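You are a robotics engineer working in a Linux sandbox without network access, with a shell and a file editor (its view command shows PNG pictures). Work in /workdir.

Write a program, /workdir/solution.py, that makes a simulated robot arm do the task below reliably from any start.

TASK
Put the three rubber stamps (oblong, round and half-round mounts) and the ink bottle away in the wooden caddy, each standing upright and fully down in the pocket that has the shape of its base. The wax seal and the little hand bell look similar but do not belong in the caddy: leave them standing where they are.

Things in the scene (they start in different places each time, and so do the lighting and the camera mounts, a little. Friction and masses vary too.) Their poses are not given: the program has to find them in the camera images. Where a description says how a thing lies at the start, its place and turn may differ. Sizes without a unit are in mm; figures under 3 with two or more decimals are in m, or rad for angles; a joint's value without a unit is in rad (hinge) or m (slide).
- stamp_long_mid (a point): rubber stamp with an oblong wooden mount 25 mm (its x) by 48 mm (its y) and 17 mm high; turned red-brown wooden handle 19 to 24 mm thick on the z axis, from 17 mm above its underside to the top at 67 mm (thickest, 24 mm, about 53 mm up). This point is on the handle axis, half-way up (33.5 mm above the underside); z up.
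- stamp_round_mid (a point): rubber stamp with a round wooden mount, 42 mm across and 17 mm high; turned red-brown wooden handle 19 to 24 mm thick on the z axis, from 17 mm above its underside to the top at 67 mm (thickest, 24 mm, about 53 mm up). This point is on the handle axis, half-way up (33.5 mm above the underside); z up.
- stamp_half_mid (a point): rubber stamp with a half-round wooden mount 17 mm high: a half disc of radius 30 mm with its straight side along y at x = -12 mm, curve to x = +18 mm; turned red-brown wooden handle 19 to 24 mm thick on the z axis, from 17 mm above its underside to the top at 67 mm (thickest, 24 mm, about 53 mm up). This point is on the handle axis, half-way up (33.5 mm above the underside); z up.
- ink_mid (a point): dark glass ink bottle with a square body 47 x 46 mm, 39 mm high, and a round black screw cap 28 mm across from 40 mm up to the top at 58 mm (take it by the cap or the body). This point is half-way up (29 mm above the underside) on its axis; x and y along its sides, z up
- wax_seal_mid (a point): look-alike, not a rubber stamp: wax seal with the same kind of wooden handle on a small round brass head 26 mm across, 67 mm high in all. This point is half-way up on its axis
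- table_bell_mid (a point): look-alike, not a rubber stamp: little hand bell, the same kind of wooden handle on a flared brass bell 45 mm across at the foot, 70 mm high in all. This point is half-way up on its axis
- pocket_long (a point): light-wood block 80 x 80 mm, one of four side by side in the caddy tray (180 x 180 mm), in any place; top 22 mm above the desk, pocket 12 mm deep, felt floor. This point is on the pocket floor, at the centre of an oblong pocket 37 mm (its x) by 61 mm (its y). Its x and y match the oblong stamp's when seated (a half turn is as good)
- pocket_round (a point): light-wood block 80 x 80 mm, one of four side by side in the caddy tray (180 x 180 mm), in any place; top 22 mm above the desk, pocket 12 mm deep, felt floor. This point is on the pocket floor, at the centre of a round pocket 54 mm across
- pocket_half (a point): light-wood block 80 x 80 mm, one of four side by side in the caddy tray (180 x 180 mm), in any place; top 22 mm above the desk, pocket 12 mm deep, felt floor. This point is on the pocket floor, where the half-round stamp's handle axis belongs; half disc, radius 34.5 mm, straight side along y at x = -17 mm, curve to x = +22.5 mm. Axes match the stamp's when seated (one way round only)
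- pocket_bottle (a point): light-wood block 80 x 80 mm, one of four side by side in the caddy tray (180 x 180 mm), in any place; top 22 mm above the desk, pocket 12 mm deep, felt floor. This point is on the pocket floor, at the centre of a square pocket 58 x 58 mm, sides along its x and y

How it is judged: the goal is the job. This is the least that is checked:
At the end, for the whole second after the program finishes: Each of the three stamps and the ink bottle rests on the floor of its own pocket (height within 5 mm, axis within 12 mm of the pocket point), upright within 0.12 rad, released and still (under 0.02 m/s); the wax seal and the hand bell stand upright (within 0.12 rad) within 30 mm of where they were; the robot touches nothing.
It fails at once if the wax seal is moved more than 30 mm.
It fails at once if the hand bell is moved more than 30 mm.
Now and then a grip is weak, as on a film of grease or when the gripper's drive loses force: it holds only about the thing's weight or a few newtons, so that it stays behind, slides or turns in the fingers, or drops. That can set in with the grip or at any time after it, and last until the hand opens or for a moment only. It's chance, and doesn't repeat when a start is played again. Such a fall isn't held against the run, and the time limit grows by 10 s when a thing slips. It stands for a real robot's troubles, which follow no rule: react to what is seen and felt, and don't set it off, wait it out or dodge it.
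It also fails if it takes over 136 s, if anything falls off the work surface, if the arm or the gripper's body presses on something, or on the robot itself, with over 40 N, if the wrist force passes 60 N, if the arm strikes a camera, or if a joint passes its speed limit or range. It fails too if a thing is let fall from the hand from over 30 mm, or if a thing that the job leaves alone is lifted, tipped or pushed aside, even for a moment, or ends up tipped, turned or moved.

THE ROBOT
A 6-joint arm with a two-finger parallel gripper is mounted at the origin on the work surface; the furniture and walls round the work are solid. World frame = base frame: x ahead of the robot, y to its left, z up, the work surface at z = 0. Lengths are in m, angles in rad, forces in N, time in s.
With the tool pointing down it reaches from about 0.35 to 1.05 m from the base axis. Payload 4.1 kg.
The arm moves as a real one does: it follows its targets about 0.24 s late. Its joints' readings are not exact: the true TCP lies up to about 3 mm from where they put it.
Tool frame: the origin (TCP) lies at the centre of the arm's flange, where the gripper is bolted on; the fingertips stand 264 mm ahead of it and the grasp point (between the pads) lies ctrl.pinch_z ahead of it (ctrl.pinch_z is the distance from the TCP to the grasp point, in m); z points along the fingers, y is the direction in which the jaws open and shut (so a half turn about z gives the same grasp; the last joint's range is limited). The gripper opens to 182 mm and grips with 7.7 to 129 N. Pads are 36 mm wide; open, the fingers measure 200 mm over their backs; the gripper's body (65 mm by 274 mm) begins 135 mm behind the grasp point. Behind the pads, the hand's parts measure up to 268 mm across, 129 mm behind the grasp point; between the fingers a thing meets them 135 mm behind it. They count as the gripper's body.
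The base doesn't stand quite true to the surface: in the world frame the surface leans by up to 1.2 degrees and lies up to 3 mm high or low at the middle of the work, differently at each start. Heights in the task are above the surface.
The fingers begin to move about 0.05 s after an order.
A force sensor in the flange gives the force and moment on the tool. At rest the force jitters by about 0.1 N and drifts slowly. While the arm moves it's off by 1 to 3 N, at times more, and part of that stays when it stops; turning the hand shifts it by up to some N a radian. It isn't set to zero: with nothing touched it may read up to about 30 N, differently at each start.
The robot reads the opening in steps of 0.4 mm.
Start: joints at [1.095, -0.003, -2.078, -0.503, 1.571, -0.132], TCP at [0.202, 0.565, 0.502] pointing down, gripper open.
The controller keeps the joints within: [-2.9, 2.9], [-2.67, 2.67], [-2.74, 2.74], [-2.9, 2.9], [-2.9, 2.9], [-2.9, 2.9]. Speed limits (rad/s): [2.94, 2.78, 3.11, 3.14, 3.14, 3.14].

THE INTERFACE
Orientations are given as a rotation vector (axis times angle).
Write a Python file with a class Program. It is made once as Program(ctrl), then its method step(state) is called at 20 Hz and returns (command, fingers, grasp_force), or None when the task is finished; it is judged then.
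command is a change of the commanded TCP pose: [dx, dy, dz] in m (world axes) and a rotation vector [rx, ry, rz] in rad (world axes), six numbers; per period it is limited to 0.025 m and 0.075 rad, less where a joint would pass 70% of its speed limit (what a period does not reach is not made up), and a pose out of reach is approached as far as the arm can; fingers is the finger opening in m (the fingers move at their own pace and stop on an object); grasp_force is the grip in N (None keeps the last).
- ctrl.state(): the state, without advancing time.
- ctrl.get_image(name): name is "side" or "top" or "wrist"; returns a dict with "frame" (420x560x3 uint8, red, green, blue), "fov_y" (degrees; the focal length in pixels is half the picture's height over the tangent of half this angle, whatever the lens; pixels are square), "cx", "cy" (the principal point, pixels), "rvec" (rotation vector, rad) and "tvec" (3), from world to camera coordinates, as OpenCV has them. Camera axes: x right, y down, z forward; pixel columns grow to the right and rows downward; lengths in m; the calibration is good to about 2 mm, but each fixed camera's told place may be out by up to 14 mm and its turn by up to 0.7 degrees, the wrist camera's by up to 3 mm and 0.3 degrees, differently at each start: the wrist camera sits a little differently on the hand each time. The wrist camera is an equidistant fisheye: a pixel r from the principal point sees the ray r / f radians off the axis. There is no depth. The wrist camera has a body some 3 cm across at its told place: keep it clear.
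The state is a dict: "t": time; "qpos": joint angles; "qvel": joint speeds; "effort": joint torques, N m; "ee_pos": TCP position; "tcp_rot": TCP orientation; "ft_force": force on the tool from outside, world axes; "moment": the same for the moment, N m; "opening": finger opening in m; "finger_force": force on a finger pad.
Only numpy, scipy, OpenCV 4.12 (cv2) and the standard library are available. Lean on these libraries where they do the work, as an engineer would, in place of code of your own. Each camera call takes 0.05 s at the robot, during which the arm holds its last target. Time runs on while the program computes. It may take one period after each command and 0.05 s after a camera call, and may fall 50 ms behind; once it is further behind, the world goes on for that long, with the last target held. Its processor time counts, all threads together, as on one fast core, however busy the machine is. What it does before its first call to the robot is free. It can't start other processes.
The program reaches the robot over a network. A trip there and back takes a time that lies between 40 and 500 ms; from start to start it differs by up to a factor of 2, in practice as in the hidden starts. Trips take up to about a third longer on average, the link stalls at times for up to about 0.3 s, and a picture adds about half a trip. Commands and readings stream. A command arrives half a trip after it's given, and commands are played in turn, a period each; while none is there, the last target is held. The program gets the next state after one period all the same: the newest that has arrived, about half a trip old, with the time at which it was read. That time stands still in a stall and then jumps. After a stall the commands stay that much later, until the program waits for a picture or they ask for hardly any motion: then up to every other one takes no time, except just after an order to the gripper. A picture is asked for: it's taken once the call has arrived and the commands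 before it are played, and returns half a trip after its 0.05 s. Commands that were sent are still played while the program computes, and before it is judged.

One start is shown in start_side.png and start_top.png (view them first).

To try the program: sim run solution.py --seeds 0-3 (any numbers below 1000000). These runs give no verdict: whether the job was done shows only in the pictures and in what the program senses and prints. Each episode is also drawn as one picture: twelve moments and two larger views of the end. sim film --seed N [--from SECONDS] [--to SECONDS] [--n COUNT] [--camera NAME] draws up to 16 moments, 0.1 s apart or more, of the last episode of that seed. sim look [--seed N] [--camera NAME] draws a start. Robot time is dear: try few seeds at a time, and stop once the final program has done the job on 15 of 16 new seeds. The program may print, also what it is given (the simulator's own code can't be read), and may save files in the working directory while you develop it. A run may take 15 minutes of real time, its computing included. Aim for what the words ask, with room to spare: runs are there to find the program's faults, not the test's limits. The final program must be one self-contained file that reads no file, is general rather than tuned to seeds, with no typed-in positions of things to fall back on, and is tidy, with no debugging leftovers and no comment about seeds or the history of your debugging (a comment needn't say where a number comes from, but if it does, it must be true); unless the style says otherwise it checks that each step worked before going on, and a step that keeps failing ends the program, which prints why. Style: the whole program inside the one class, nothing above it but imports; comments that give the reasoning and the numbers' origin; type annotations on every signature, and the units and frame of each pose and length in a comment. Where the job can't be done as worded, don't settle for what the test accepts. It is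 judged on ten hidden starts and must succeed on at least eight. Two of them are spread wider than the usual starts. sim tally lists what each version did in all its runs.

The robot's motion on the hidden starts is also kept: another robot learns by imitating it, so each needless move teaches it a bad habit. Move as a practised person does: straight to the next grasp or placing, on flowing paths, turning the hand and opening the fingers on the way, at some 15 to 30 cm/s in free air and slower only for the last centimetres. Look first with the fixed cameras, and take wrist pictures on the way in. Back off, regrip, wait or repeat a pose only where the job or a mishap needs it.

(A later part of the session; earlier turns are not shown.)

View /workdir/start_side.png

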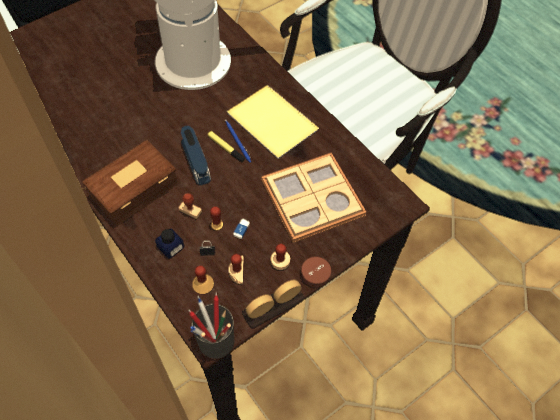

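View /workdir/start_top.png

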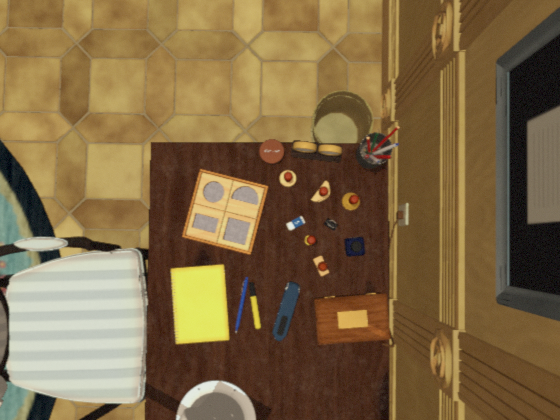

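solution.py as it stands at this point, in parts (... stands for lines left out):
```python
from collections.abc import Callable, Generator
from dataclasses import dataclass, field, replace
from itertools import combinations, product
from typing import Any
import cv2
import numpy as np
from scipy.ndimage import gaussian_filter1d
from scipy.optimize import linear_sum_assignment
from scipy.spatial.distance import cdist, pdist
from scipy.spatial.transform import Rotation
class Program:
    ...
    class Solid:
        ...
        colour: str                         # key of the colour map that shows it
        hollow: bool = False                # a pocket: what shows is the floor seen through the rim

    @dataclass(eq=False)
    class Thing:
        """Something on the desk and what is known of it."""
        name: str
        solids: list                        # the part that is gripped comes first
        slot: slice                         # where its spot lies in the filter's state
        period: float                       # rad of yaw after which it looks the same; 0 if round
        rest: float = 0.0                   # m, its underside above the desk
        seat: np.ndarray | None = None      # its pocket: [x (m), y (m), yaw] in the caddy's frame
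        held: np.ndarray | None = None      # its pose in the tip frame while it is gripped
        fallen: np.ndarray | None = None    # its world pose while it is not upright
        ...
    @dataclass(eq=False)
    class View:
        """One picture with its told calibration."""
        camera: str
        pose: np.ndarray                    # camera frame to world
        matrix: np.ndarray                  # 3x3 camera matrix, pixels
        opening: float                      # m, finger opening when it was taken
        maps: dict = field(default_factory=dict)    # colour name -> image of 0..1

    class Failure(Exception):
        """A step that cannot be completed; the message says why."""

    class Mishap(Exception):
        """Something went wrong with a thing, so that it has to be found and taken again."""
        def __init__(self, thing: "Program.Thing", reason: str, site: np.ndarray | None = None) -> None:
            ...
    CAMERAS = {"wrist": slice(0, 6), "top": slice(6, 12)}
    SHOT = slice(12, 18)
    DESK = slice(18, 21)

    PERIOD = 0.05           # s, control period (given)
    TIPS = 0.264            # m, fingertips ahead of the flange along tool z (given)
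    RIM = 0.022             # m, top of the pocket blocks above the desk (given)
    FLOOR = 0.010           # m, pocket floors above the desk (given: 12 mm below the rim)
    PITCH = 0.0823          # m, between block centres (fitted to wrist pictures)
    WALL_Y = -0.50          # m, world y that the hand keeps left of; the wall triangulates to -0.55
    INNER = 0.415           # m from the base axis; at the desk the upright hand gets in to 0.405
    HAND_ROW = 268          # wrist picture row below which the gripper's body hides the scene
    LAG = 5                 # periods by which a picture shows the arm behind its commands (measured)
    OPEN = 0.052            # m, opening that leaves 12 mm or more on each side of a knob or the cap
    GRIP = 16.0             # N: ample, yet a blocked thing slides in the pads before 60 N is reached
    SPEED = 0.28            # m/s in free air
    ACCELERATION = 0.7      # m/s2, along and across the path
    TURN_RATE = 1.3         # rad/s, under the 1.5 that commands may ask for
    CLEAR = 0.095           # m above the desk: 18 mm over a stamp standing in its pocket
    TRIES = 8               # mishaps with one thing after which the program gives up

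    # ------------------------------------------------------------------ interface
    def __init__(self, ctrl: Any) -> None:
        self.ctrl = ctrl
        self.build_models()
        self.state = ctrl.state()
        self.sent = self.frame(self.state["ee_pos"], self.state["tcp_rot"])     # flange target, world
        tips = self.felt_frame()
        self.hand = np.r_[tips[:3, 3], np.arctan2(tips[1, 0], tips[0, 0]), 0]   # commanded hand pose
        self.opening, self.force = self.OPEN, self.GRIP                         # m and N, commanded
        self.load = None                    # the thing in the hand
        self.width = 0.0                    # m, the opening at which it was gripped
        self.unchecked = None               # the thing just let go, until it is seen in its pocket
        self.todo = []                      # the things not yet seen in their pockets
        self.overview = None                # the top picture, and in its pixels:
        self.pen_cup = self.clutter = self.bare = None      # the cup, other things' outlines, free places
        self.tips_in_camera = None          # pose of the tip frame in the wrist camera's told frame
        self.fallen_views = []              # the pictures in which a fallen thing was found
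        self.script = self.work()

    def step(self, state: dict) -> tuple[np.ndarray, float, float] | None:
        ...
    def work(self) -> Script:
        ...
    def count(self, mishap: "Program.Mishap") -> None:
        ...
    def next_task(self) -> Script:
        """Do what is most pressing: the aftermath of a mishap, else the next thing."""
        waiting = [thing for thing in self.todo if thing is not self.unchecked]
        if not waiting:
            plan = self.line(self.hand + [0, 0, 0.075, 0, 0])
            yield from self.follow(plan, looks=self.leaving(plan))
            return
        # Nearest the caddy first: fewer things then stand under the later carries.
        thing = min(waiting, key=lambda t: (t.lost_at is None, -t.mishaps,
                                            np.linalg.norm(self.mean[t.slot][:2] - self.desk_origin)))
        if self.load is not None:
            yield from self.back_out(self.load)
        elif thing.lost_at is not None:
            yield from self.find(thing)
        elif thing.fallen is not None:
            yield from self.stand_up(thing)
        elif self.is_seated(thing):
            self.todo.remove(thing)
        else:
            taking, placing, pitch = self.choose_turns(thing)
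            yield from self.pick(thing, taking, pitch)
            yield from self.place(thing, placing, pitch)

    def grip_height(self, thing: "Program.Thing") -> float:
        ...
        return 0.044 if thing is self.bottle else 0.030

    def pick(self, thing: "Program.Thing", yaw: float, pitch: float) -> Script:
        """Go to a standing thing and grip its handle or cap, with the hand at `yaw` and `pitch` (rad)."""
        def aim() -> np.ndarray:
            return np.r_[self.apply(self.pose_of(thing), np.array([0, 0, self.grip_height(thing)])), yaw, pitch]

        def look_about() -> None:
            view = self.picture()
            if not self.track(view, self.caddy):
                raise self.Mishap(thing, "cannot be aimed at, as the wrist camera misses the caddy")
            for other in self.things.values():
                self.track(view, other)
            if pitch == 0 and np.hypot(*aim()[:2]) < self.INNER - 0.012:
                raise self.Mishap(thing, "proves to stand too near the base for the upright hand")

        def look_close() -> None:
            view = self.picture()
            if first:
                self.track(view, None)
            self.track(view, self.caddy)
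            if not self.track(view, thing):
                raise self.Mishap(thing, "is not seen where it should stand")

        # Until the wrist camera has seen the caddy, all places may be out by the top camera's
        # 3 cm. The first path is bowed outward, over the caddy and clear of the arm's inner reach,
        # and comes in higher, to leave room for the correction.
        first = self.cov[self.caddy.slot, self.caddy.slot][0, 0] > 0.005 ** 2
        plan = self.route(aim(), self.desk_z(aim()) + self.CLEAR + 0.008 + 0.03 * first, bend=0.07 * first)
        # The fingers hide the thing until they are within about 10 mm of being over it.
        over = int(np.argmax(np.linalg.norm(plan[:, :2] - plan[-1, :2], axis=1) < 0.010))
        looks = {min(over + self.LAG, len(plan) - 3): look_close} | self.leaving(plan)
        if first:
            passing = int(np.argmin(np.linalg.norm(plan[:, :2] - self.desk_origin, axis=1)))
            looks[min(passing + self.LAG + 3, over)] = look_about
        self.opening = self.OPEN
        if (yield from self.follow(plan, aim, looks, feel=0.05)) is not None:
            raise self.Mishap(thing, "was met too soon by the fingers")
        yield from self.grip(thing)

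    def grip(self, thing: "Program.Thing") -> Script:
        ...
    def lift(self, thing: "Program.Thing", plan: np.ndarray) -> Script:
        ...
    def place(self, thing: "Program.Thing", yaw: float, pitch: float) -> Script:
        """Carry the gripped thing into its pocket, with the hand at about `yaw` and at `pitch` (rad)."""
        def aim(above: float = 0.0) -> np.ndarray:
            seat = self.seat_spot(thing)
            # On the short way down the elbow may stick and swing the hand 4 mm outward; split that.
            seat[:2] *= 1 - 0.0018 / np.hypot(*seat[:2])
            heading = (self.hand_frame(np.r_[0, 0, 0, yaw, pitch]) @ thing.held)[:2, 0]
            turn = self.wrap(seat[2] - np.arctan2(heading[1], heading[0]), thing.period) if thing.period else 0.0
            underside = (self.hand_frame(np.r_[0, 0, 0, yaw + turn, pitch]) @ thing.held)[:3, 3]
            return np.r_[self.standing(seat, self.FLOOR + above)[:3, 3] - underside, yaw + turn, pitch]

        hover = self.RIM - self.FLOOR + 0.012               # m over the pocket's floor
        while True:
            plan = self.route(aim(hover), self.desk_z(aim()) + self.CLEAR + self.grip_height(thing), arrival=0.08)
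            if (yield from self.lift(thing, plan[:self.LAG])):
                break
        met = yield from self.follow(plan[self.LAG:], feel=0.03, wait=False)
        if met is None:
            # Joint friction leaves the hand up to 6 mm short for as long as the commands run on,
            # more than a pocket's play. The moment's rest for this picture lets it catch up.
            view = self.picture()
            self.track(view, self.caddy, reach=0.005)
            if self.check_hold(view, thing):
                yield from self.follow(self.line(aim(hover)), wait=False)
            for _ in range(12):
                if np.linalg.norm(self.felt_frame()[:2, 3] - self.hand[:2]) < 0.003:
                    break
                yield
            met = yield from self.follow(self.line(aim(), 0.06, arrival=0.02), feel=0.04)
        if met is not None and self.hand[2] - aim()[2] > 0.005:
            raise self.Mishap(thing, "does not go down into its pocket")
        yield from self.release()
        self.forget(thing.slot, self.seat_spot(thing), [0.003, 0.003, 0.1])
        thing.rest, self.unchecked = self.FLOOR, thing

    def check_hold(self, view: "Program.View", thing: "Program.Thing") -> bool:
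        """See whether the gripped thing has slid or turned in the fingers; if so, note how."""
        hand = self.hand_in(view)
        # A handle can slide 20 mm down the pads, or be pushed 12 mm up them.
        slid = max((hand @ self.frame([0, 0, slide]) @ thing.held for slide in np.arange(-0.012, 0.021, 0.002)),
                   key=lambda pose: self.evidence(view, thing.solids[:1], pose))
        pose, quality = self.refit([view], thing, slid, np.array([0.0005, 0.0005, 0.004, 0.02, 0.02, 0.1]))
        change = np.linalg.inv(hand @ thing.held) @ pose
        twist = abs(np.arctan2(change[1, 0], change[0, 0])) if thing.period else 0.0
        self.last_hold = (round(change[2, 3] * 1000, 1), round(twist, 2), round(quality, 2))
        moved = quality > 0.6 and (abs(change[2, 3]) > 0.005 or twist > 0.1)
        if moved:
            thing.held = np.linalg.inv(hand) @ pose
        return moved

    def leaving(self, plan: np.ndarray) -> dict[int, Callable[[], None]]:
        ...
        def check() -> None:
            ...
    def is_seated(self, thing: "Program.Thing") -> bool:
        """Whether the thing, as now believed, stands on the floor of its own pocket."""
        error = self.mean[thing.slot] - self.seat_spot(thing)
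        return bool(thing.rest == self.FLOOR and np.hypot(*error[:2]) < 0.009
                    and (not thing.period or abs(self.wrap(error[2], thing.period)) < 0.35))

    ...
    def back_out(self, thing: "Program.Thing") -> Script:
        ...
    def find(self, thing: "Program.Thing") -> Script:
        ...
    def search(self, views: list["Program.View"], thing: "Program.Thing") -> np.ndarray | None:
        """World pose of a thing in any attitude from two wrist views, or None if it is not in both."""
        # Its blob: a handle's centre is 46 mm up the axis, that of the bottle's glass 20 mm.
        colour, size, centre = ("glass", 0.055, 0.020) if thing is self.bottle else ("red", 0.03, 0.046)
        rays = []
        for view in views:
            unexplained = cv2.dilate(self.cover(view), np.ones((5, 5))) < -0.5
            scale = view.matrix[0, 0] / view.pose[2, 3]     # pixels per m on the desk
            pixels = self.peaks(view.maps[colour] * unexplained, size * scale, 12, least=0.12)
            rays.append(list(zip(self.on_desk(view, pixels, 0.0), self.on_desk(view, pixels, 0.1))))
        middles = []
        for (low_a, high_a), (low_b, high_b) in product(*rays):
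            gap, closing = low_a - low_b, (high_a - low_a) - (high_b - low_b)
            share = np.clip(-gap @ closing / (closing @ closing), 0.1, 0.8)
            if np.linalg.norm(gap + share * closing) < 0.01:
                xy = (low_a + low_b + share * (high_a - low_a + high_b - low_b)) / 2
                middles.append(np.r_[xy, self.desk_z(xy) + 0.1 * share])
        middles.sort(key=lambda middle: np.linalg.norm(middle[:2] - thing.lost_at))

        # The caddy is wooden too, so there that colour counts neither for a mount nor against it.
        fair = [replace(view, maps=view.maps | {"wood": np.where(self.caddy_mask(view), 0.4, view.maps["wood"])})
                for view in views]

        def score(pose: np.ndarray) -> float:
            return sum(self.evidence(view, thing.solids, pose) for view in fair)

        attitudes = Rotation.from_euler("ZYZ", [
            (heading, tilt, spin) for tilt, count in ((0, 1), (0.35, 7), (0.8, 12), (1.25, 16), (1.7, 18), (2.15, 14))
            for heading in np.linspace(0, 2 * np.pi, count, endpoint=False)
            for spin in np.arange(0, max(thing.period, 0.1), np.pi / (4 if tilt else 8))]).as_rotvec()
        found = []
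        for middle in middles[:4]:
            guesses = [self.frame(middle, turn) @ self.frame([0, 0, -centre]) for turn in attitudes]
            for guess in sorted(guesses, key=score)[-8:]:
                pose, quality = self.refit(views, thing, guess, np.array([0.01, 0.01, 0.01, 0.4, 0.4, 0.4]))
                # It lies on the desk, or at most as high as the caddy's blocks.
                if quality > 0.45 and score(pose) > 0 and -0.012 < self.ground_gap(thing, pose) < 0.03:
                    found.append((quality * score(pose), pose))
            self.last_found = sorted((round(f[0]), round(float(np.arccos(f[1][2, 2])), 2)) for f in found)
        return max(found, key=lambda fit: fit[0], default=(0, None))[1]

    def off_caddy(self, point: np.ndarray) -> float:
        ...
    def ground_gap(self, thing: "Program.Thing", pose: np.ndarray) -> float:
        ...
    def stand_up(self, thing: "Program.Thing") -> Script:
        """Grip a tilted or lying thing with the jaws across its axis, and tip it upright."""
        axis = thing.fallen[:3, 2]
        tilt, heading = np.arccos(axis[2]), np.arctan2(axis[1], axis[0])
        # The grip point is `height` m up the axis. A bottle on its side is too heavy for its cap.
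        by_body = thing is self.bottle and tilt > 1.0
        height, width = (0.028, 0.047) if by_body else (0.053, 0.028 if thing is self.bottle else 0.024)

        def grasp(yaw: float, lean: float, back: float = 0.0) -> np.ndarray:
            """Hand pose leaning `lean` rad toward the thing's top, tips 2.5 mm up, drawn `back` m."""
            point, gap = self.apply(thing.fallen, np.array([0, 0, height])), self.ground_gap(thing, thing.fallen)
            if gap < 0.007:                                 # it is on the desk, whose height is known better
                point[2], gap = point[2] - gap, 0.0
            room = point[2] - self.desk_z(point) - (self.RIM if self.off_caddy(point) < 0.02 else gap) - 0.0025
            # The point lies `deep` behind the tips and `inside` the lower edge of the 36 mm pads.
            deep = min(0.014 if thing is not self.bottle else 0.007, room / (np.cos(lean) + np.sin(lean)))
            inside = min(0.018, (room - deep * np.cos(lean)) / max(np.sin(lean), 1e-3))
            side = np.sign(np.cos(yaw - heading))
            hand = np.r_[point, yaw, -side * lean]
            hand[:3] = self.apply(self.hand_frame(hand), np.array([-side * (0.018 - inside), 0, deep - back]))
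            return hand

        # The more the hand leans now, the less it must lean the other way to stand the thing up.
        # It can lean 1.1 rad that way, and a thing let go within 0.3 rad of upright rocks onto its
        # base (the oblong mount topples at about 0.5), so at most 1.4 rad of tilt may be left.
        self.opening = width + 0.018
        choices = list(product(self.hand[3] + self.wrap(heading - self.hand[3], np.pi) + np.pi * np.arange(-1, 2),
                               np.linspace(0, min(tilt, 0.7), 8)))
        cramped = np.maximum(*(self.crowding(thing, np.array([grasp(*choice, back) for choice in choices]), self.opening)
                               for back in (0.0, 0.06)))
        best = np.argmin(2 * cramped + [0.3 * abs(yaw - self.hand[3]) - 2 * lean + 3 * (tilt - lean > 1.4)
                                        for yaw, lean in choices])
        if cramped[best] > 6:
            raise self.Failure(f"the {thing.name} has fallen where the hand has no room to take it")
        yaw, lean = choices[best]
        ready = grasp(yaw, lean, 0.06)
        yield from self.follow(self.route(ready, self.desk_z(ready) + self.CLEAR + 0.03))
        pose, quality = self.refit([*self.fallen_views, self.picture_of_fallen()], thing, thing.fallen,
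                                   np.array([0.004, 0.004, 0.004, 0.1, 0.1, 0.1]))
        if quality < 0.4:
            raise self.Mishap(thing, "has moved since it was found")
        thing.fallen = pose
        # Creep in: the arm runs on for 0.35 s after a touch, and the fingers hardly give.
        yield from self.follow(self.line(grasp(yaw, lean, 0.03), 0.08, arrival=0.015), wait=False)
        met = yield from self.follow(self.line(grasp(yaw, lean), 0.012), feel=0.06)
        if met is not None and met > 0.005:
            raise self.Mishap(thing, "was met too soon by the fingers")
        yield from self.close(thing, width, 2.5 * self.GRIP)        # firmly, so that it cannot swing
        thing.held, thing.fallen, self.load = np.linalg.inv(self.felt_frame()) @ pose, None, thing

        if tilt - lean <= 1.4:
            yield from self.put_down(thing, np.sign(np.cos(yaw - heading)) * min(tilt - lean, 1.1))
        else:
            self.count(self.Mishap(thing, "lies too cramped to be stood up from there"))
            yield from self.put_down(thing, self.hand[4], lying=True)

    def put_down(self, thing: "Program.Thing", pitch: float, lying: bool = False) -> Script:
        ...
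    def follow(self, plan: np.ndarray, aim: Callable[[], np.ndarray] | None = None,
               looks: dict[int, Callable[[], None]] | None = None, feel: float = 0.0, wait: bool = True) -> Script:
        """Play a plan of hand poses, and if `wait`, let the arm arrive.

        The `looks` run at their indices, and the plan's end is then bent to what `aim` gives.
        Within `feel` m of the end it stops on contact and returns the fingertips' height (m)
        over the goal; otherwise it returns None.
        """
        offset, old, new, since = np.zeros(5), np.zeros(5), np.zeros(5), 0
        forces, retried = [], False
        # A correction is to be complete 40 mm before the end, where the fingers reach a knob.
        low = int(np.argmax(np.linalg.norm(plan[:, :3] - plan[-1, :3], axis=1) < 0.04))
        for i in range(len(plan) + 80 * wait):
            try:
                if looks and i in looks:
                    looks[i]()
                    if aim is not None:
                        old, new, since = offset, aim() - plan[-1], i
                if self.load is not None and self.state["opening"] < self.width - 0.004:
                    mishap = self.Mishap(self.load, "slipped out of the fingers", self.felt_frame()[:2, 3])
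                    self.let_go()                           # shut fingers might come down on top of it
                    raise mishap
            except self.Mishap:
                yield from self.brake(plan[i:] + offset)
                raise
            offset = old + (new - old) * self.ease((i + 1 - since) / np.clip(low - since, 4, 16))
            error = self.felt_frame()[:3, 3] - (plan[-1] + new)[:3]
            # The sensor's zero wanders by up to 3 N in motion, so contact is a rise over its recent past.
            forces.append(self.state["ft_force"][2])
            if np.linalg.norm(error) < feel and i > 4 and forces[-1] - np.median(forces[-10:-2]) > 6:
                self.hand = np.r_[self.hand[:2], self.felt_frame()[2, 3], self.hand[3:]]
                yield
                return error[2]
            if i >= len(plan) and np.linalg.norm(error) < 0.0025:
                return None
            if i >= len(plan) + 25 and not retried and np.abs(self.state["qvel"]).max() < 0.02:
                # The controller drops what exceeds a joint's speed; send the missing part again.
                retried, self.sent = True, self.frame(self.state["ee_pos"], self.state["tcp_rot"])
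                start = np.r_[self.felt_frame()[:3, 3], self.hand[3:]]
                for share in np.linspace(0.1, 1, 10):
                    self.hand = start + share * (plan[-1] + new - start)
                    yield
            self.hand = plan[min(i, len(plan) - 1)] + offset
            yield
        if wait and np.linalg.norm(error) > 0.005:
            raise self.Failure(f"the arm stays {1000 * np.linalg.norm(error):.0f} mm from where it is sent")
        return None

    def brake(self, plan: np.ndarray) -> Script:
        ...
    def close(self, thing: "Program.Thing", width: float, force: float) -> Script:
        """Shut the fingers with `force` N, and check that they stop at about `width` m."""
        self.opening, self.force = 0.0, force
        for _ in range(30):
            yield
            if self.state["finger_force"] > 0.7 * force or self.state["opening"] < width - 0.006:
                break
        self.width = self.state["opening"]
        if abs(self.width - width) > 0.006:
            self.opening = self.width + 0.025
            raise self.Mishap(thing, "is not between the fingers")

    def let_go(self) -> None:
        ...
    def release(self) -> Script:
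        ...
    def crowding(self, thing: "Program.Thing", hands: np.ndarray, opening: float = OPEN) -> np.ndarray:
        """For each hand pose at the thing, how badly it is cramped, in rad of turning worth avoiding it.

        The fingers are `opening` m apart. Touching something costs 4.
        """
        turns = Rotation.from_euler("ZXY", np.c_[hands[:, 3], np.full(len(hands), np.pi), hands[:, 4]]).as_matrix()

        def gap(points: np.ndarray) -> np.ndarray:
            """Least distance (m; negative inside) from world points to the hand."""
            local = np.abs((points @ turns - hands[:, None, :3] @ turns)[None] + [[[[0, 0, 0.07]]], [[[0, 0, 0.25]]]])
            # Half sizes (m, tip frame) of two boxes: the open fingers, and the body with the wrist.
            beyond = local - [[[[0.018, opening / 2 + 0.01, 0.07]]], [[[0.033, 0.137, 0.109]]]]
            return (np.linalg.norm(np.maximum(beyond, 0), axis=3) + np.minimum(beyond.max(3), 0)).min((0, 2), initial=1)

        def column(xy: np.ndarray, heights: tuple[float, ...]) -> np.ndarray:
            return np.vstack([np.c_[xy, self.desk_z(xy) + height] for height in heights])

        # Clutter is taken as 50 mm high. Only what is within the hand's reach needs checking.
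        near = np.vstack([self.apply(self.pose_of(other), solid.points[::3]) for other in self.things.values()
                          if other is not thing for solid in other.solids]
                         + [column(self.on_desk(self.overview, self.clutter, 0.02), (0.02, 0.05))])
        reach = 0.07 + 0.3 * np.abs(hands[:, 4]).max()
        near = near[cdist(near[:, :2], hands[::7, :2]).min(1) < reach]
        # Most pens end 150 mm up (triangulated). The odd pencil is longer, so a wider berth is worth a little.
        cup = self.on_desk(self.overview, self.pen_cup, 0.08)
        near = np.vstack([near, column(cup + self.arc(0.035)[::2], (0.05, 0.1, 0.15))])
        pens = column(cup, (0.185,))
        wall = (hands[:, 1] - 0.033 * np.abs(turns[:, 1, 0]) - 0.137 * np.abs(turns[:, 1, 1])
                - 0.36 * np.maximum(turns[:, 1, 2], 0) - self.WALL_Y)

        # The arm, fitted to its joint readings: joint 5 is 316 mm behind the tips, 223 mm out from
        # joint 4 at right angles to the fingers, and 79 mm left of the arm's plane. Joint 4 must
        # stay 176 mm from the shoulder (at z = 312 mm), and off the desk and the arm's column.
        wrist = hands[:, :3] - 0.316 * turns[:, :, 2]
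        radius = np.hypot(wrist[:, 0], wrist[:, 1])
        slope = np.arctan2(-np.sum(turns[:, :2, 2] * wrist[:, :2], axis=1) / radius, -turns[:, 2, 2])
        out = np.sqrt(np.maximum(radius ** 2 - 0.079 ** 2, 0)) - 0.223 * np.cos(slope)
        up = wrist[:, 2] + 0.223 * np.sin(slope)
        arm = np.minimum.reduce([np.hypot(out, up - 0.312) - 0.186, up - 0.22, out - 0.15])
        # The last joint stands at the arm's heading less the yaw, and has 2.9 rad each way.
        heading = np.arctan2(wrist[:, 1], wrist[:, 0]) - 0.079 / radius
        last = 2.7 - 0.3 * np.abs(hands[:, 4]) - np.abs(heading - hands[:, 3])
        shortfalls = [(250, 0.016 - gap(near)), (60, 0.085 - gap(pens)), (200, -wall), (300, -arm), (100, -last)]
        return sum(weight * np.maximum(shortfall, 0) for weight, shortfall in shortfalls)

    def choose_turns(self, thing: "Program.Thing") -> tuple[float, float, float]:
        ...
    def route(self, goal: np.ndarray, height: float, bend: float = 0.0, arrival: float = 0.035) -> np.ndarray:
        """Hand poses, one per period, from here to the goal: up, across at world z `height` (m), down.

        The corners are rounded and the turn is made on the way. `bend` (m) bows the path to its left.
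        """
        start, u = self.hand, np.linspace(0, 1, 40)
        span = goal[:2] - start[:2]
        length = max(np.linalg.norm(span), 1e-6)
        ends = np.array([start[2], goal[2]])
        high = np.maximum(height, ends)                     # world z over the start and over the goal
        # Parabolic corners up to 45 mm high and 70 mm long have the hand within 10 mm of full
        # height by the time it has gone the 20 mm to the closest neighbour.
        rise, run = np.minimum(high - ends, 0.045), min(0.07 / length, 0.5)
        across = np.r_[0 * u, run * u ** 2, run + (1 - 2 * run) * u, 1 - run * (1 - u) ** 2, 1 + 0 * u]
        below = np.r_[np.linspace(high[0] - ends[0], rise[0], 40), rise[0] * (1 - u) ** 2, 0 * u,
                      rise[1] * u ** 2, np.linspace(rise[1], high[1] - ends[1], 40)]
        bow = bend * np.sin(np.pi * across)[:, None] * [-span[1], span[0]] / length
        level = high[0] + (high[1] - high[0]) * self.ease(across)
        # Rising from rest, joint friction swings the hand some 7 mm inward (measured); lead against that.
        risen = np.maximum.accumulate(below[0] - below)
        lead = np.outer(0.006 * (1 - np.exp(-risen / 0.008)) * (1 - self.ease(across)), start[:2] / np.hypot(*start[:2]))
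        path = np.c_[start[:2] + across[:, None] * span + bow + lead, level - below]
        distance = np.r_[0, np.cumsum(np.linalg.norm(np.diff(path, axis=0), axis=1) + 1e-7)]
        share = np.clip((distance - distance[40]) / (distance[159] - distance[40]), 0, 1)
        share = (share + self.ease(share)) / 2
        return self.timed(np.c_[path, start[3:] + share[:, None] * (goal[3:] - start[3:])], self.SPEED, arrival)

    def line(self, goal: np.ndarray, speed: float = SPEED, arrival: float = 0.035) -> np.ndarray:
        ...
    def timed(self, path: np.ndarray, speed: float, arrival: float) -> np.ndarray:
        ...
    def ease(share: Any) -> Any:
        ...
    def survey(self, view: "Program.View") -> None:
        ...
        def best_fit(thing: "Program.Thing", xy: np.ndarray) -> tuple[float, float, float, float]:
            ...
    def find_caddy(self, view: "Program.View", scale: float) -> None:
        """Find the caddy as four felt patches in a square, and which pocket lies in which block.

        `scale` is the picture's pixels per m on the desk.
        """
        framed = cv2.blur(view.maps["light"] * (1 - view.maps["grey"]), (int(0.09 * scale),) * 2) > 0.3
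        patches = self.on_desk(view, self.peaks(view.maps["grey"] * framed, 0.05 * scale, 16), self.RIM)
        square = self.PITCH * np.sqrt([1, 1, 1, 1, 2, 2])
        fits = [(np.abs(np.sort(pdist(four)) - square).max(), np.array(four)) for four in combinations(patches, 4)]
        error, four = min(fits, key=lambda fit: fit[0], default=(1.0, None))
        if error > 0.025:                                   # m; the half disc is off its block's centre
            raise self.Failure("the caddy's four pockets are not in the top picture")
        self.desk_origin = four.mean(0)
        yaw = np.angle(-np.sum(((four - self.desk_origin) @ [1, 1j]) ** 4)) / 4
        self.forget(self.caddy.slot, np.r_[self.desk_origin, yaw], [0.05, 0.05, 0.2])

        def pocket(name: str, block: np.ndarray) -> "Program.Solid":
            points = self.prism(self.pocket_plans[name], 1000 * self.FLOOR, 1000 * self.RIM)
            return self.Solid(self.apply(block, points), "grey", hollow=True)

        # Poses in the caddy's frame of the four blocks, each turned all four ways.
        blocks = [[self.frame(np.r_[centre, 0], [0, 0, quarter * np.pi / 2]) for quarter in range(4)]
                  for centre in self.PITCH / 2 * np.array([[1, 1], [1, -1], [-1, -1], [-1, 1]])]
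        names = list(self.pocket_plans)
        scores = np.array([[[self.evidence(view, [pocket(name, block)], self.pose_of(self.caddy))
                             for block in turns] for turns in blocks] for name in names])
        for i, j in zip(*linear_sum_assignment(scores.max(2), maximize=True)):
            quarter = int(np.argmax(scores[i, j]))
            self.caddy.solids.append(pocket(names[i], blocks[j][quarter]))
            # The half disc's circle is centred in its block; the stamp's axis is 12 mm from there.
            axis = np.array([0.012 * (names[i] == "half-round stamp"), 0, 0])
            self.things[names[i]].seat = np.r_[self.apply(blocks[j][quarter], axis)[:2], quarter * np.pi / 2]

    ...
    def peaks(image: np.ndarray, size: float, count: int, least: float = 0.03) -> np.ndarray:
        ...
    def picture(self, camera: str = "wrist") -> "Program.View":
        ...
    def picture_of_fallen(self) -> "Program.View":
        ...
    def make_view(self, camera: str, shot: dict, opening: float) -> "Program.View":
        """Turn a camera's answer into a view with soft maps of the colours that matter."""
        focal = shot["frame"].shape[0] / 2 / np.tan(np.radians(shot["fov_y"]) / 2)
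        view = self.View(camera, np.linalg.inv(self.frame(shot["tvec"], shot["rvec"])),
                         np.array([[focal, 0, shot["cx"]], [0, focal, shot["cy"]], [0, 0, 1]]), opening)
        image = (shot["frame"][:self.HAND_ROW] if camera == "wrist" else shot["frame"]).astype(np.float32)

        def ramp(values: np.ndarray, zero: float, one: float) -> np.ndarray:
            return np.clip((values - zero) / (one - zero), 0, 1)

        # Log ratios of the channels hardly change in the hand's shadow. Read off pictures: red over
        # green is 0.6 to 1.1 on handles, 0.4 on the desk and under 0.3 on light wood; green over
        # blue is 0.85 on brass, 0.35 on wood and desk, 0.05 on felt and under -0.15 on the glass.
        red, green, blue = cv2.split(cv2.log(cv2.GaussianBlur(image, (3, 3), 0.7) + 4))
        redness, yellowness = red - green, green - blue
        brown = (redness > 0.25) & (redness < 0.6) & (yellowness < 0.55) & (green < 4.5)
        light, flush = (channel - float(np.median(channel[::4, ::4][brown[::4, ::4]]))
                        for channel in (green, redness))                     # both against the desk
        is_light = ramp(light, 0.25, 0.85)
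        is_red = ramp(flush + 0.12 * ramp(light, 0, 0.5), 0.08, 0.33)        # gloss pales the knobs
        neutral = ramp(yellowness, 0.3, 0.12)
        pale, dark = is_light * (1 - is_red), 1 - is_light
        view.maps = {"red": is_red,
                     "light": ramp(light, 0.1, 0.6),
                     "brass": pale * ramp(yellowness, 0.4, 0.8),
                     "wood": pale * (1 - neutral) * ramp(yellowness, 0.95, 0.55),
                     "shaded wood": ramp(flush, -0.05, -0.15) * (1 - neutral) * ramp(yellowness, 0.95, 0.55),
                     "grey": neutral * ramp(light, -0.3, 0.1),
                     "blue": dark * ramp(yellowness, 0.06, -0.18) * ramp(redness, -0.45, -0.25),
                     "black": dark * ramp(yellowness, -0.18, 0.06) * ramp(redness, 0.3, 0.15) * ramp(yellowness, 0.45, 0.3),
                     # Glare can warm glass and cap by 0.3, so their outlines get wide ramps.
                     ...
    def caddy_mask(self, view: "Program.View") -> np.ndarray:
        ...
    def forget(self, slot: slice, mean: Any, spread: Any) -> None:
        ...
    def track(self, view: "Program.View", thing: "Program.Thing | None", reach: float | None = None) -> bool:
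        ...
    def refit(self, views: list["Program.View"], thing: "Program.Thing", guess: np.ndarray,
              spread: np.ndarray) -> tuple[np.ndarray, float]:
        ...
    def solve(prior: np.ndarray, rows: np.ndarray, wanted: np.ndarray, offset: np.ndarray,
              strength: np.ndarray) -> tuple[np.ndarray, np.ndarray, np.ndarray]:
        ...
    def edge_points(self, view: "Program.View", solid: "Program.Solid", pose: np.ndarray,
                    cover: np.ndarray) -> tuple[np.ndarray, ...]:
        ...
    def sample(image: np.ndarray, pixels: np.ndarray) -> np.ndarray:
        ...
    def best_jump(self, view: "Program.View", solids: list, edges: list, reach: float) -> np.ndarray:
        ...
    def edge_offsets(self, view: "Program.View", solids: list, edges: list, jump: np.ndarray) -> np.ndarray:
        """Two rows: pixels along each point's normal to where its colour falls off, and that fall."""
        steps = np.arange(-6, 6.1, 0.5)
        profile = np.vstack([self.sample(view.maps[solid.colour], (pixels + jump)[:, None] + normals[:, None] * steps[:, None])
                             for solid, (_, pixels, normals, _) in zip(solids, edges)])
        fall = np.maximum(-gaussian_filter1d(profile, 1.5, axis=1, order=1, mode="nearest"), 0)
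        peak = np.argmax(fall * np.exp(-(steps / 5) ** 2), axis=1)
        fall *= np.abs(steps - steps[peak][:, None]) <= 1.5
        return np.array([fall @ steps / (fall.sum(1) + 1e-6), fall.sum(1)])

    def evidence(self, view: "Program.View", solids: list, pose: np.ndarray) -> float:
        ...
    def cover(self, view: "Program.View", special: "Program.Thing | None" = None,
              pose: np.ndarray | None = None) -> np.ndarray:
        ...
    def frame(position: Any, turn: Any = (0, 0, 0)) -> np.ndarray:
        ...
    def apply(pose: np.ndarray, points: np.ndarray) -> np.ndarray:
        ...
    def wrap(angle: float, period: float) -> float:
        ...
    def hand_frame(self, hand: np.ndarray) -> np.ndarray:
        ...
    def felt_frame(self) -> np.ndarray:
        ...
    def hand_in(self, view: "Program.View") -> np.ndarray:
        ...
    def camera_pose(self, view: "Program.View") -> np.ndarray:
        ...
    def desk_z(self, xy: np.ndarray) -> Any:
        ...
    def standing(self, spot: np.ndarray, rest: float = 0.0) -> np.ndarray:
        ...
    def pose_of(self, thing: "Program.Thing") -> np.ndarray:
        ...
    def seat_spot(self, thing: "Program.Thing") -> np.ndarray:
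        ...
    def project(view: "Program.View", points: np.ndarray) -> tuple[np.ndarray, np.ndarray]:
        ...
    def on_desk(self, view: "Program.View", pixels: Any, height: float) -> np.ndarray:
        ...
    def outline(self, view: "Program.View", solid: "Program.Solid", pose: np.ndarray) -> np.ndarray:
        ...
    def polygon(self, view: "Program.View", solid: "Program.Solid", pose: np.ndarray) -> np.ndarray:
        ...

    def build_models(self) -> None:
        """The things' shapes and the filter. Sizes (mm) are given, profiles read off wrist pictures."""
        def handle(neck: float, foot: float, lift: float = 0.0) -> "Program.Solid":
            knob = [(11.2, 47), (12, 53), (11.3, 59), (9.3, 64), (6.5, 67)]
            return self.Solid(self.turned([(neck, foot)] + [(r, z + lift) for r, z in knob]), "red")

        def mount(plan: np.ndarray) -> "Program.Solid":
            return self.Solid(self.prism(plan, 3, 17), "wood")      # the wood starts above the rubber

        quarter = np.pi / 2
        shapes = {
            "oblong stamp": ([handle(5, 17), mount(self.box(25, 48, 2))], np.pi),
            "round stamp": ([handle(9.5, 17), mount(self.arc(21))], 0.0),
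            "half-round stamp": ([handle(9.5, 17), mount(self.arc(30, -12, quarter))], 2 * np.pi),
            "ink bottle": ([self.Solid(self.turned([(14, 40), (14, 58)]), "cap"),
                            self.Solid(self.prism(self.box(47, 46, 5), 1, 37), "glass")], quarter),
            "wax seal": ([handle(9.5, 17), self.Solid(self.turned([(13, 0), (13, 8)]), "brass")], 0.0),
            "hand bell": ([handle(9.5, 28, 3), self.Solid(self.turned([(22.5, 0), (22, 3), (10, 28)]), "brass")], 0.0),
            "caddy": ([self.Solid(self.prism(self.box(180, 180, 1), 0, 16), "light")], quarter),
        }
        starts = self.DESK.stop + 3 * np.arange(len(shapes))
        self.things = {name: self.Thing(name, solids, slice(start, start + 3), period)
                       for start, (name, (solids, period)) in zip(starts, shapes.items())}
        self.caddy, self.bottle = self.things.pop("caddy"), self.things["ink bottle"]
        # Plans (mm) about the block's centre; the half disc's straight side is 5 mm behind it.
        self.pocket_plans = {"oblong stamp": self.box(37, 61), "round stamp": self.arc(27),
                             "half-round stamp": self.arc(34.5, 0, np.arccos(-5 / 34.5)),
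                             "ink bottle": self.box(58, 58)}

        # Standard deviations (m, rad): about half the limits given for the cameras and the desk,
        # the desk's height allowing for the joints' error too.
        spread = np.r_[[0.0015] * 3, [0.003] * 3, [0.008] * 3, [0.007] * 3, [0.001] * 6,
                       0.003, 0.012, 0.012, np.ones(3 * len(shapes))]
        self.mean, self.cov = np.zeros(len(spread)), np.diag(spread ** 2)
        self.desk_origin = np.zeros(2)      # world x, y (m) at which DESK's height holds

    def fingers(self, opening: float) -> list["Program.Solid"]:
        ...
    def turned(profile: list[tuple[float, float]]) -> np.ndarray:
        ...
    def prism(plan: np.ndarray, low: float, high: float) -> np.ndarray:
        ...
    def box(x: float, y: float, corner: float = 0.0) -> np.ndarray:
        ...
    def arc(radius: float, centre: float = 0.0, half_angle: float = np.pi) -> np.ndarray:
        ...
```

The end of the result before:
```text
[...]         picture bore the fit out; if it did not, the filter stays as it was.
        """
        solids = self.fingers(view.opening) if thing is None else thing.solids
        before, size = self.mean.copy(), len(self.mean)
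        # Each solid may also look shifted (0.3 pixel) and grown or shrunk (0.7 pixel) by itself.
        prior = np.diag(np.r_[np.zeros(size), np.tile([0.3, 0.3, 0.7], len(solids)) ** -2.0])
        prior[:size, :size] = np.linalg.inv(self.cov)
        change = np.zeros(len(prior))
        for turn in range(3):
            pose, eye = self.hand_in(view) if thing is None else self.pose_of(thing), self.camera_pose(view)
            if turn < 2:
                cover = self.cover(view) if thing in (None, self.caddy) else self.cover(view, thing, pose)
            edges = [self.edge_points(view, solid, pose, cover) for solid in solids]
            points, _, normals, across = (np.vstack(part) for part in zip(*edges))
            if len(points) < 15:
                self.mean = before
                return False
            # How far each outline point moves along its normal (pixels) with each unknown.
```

```bash
cd /workdir && export OMP_NUM_THREADS=1 OPENBLAS_NUM_THREADS=1; python3 - <<'E'
import re
s=open('solution.py').read()
def rep(a,b):
    global s
    assert s.count(a)==1,(s.count(a),a)
    s=s.replace(a,b)
s=re.sub(r'^ *self\.(last_hold|last_found|quality|last_fit) = .*\n','',s,flags=re.M)
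s=s.replace('self.PITCH','self.SPACING')
rep("    PITCH = 0.0823          #","    SPACING = 0.0823        #")
rep("# N: ample, yet a blocked thing slides in the pads before 60 N is reached","# N, about twice the gripper's least: firm enough for all four, and gentle")
rep("    SPEED = 0.28            # m/s in free air","    SPEED = 0.28            # m/s in free air, within the 0.15 to 0.3 asked for")
rep("        solids: list                        # the part","        solids: list[\"Program.Solid\"]       # the part")
rep('''        maps: dict = field(default_factory=dict)    # colour name -> image of 0..1''','''        maps: dict[str, np.ndarray] = field(default_factory=dict)       # colour name -> image of 0..1''')
rep('''        self.fallen_views = []  ''','''        self.fingers_seen = False           # whether the fingers' outlines have fixed that camera's mount
        self.fallen_views = []  ''')
rep('''            if first:
                self.track(view, None)
''','''            self.fingers_seen = self.fingers_seen or self.track(view, None)
''')
rep('''        if not waiting:
''','''        if not waiting:                                     # rise 75 mm, clear of the last knob
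''')
rep('''        def aim() -> np.ndarray:
            return np.r_[self.apply(self.pose_of(thing)''','''        def aim() -> np.ndarray:
            """Hand pose for the grip, as the thing is now believed to stand."""
            return np.r_[self.apply(self.pose_of(thing)''')
rep('''        def look_about() -> None:
''','''        def look_about() -> None:
            """On passing the caddy: learn the top camera's error, which moves every place."""
''')
rep('''        def look_close() -> None:
''','''        def look_close() -> None:
            """On the way down: see exactly where the thing stands."""
''')
rep('''        def aim(above: float = 0.0) -> np.ndarray:
''','''        def aim(above: float = 0.0) -> np.ndarray:
            """Hand pose that has the thing square over its pocket, `above` m off the floor."""
''')
rep("# m over the pocket's floor\n","# m over the pocket's floor: 12 mm over its rim\n")
rep('''        if met is not None and self.hand[2] - aim()[2] > 0.005:
''','''        # A touch within 5 mm of the floor is the floor; the rim is 12 mm above it.
        if met is not None and self.hand[2] - aim()[2] > 0.005:
''')
rep('''        moved = quality > 0.6''','''        # One view tells a slide only to some 5 mm and a twist to 0.1 rad; less is left alone.
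        moved = quality > 0.6''')
rep('''        return bool(thing.rest == self.FLOOR''','''        # The pockets allow about 6 mm and 0.3 rad of play (given sizes); the rest is for the fit's error.
        return bool(thing.rest == self.FLOOR''')
rep('''        middles = []
''','''        # Each ray is its world x, y (m) at the desk and 0.1 m up; a blob lies where two come together.
        middles = []
''')
rep('''        attitudes = Rotation.from_euler("ZYZ", [
            (heading, tilt, spin) for tilt, count in ((0, 1), (0.35, 7), (0.8, 12), (1.25, 16), (1.7, 18), (2.15, 14))
''','''        # Attitudes about 0.4 rad apart are scored by colour, and the best are fitted to edges.
        attitudes = Rotation.from_euler("ZYZ", [
            (heading, tilt, spin) for tilt, count in ((0, 1), (0.35, 7), (0.8, 12), (1.25, 16), (1.7, 18), (2.15, 14))
''')
rep("A bottle on its side is too heavy for its cap.","A lying bottle is taken by its body, where its weight is.")
rep('''        # base (the oblong mount topples at about 0.5), so at most 1.4 rad of tilt may be left.''','''        # base (by its proportions the oblong stamp topples at 0.5), so at most 1.4 rad may be left.''')
rep('''        cramped = np.maximum(*(self.crowding(thing, np.array([grasp(*choice, back) for choice in choices]), self.opening)
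                               for back in (0.0, 0.06)))
''','''        hands = np.array([grasp(*choice, back) for back in (0.0, 0.06) for choice in choices])
        cramped = self.crowding(thing, hands, self.opening).reshape(2, -1).max(0)
''')
rep("self.arc(0.035)[::2]","self.arc(35)[::2] / 1000")
rep("the 20 mm to the closest neighbour.","the 20 mm to a close neighbour.")
rep('''        lead = np.outer(0.006 * (1 - np.exp(-risen / 0.008)) * (1 - self.ease(across)), start[:2] / np.hypot(*start[:2]))
''','''        outward = start[:2] / np.hypot(*start[:2])
        lead = np.outer(0.006 * (1 - np.exp(-risen / 0.008)) * (1 - self.ease(across)), outward)
''')
rep('''        share = np.clip((distance - distance[40])''','''        # The turn is spread over the three middle stretches, so that the upright ends have none.
        share = np.clip((distance - distance[40])''')
rep('''                     "black": dark * ramp(yellowness, -0.18, 0.06) * ramp(redness, 0.3, 0.15) * ramp(yellowness, 0.45, 0.3),
''','''                     "black": (dark * ramp(yellowness, -0.18, 0.06) * ramp(yellowness, 0.45, 0.3)
                               * ramp(redness, 0.3, 0.15)),
''')
rep('''        profile = np.vstack([self.sample(view.maps[solid.colour], (pixels + jump)[:, None] + normals[:, None] * steps[:, None])
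                             for solid, (_, pixels, normals, _) in zip(solids, edges)])
''','''        profile = np.vstack([
            self.sample(view.maps[solid.colour], (pixels + jump)[:, None] + normals[:, None] * steps[:, None])
            for solid, (_, pixels, normals, _) in zip(solids, edges)])
''')
rep('''        for _ in range(30):
            yield
            if self.state["finger_force"] > 0.7 * force or self.state["opening"] < width - 0.006:
                break
''','''        touching = 0                                        # periods; a weak grip never reaches its force
        for _ in range(30):
            yield
            touching += self.state["finger_force"] > 1
            if self.state["finger_force"] > 0.7 * force or touching > 4 or self.state["opening"] < width - 0.006:
                break
''')
rep('''        shortfalls = [(250''','''        # Weights (rad per m, the last per rad) and how far each margin is missed.
        shortfalls = [(250''')
rep('''            if i >= len(plan) and np.linalg.norm(error) < 0.0025:
''','''            if i >= len(plan) and np.linalg.norm(error) < 0.0025:       # the rest closes up as the fingers move
''')
rep('''        def ramp(values: np.ndarray, zero: float, one: float) -> np.ndarray:
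''','''        def ramp(values: np.ndarray, zero: float, one: float) -> np.ndarray:
            """0 at `zero`, 1 at `one`, linear between."""
''')
rep('''        def column(xy: np.ndarray, heights: tuple[float, ...]) -> np.ndarray:
''','''        def column(xy: np.ndarray, heights: tuple[float, ...]) -> np.ndarray:
            """World points at these heights (m) above the desk, over each world x, y."""
''')
rep('''        def pocket(name: str, block: np.ndarray) -> "Program.Solid":
''','''        def pocket(name: str, block: np.ndarray) -> "Program.Solid":
            """The named thing's pocket, for a block at this pose in the caddy's frame."""
''')
rep('''        def handle(neck: float, foot: float, lift: float = 0.0) -> "Program.Solid":
''','''        def handle(neck: float, foot: float, lift: float = 0.0) -> "Program.Solid":
            """A handle of radius `neck` at height `foot`, its knob raised by `lift` (mm, thing's frame)."""
''')
rep('''        def mount(plan: np.ndarray) -> "Program.Solid":
            return self.Solid(self.prism(plan, 3, 17), "wood")      # the wood starts above the rubber
''','''        def mount(plan: np.ndarray) -> "Program.Solid":
            """A stamp's mount from its plan (mm, thing's frame); the wood starts above the rubber."""
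            return self.Solid(self.prism(plan, 3, 17), "wood")
''')
open('solution.py','w').write(s)
E
awk 'length>120{print FILENAME":"NR": "length}' solution.py; python3 - <<'E'
import ast
t=ast.parse(open('/workdir/solution.py').read())
print([type(n).__name__ for n in t.body])
for n in ast.walk(t):
    if isinstance(n,ast.FunctionDef) and (n.returns is None or any(a.annotation is None and a.arg!='self' for a in n.args.args)): print('unannotated',n.name)
E
python3 -m pyflakes solution.py 2>/dev/null; grep -n -i "seed\|debug\|open(" solution.py; wc -l solution.py; sim run solution.py --seeds 1000-1003
```

```text
['ImportFrom', 'ImportFrom', 'ImportFrom', 'ImportFrom', 'Import', 'Import', 'ImportFrom', 'ImportFrom', 'ImportFrom', 'ImportFrom', 'ClassDef']
1245 solution.py
seed 1000: ran (32.97 s, 0.17 s of it while the program computed)
  peaks (forces smoothed over 0.04 s; joint_speed as a share of its limit): {'wrist_N': 10.94, 'joint_speed': 0.42}
  printed:
    All four things are in their pockets.
seed 1001: ran (32.94 s, 0.17 s of it while the program computed)
  peaks (forces smoothed over 0.04 s; joint_speed as a share of its limit): {'wrist_N': 8.32, 'joint_speed': 0.23}
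  printed:
    All four things are in their pockets.
seed 1002: ran (33.52 s, 0.17 s of it while the program computed)
  peaks (forces smoothed over 0.04 s; joint_speed as a share of its limit): {'wrist_N': 6.4, 'joint_speed': 0.36}
  printed:
    All four things are in their pockets.
seed 1003: ran (42.24 s, 0.8 s of it while the program computed)
  peaks (forces smoothed over 0.04 s; joint_speed as a share of its limit): {'wrist_N': 9.84, 'joint_speed': 0.23}
  printed:
    12.5 s: the oblong stamp is gripped too weakly.
    17.6 s: the oblong stamp is not seen down in its pocket.
    25.6 s: the ink bottle is gripped too weakly.
    34.8 s: the half-round stamp is gripped too weakly.
    All four things are in their pockets.
seed 1000 drawn, picture: /workdir/pics/film_78_1000.png
seed 1001 drawn, picture: /workdir/pics/film_78_1001.png
seed 1002 drawn, picture: /workdir/pics/film_78_1002.png
seed 1003 drawn, picture: /workdir/pics/film_78_1003.png
4 run
```

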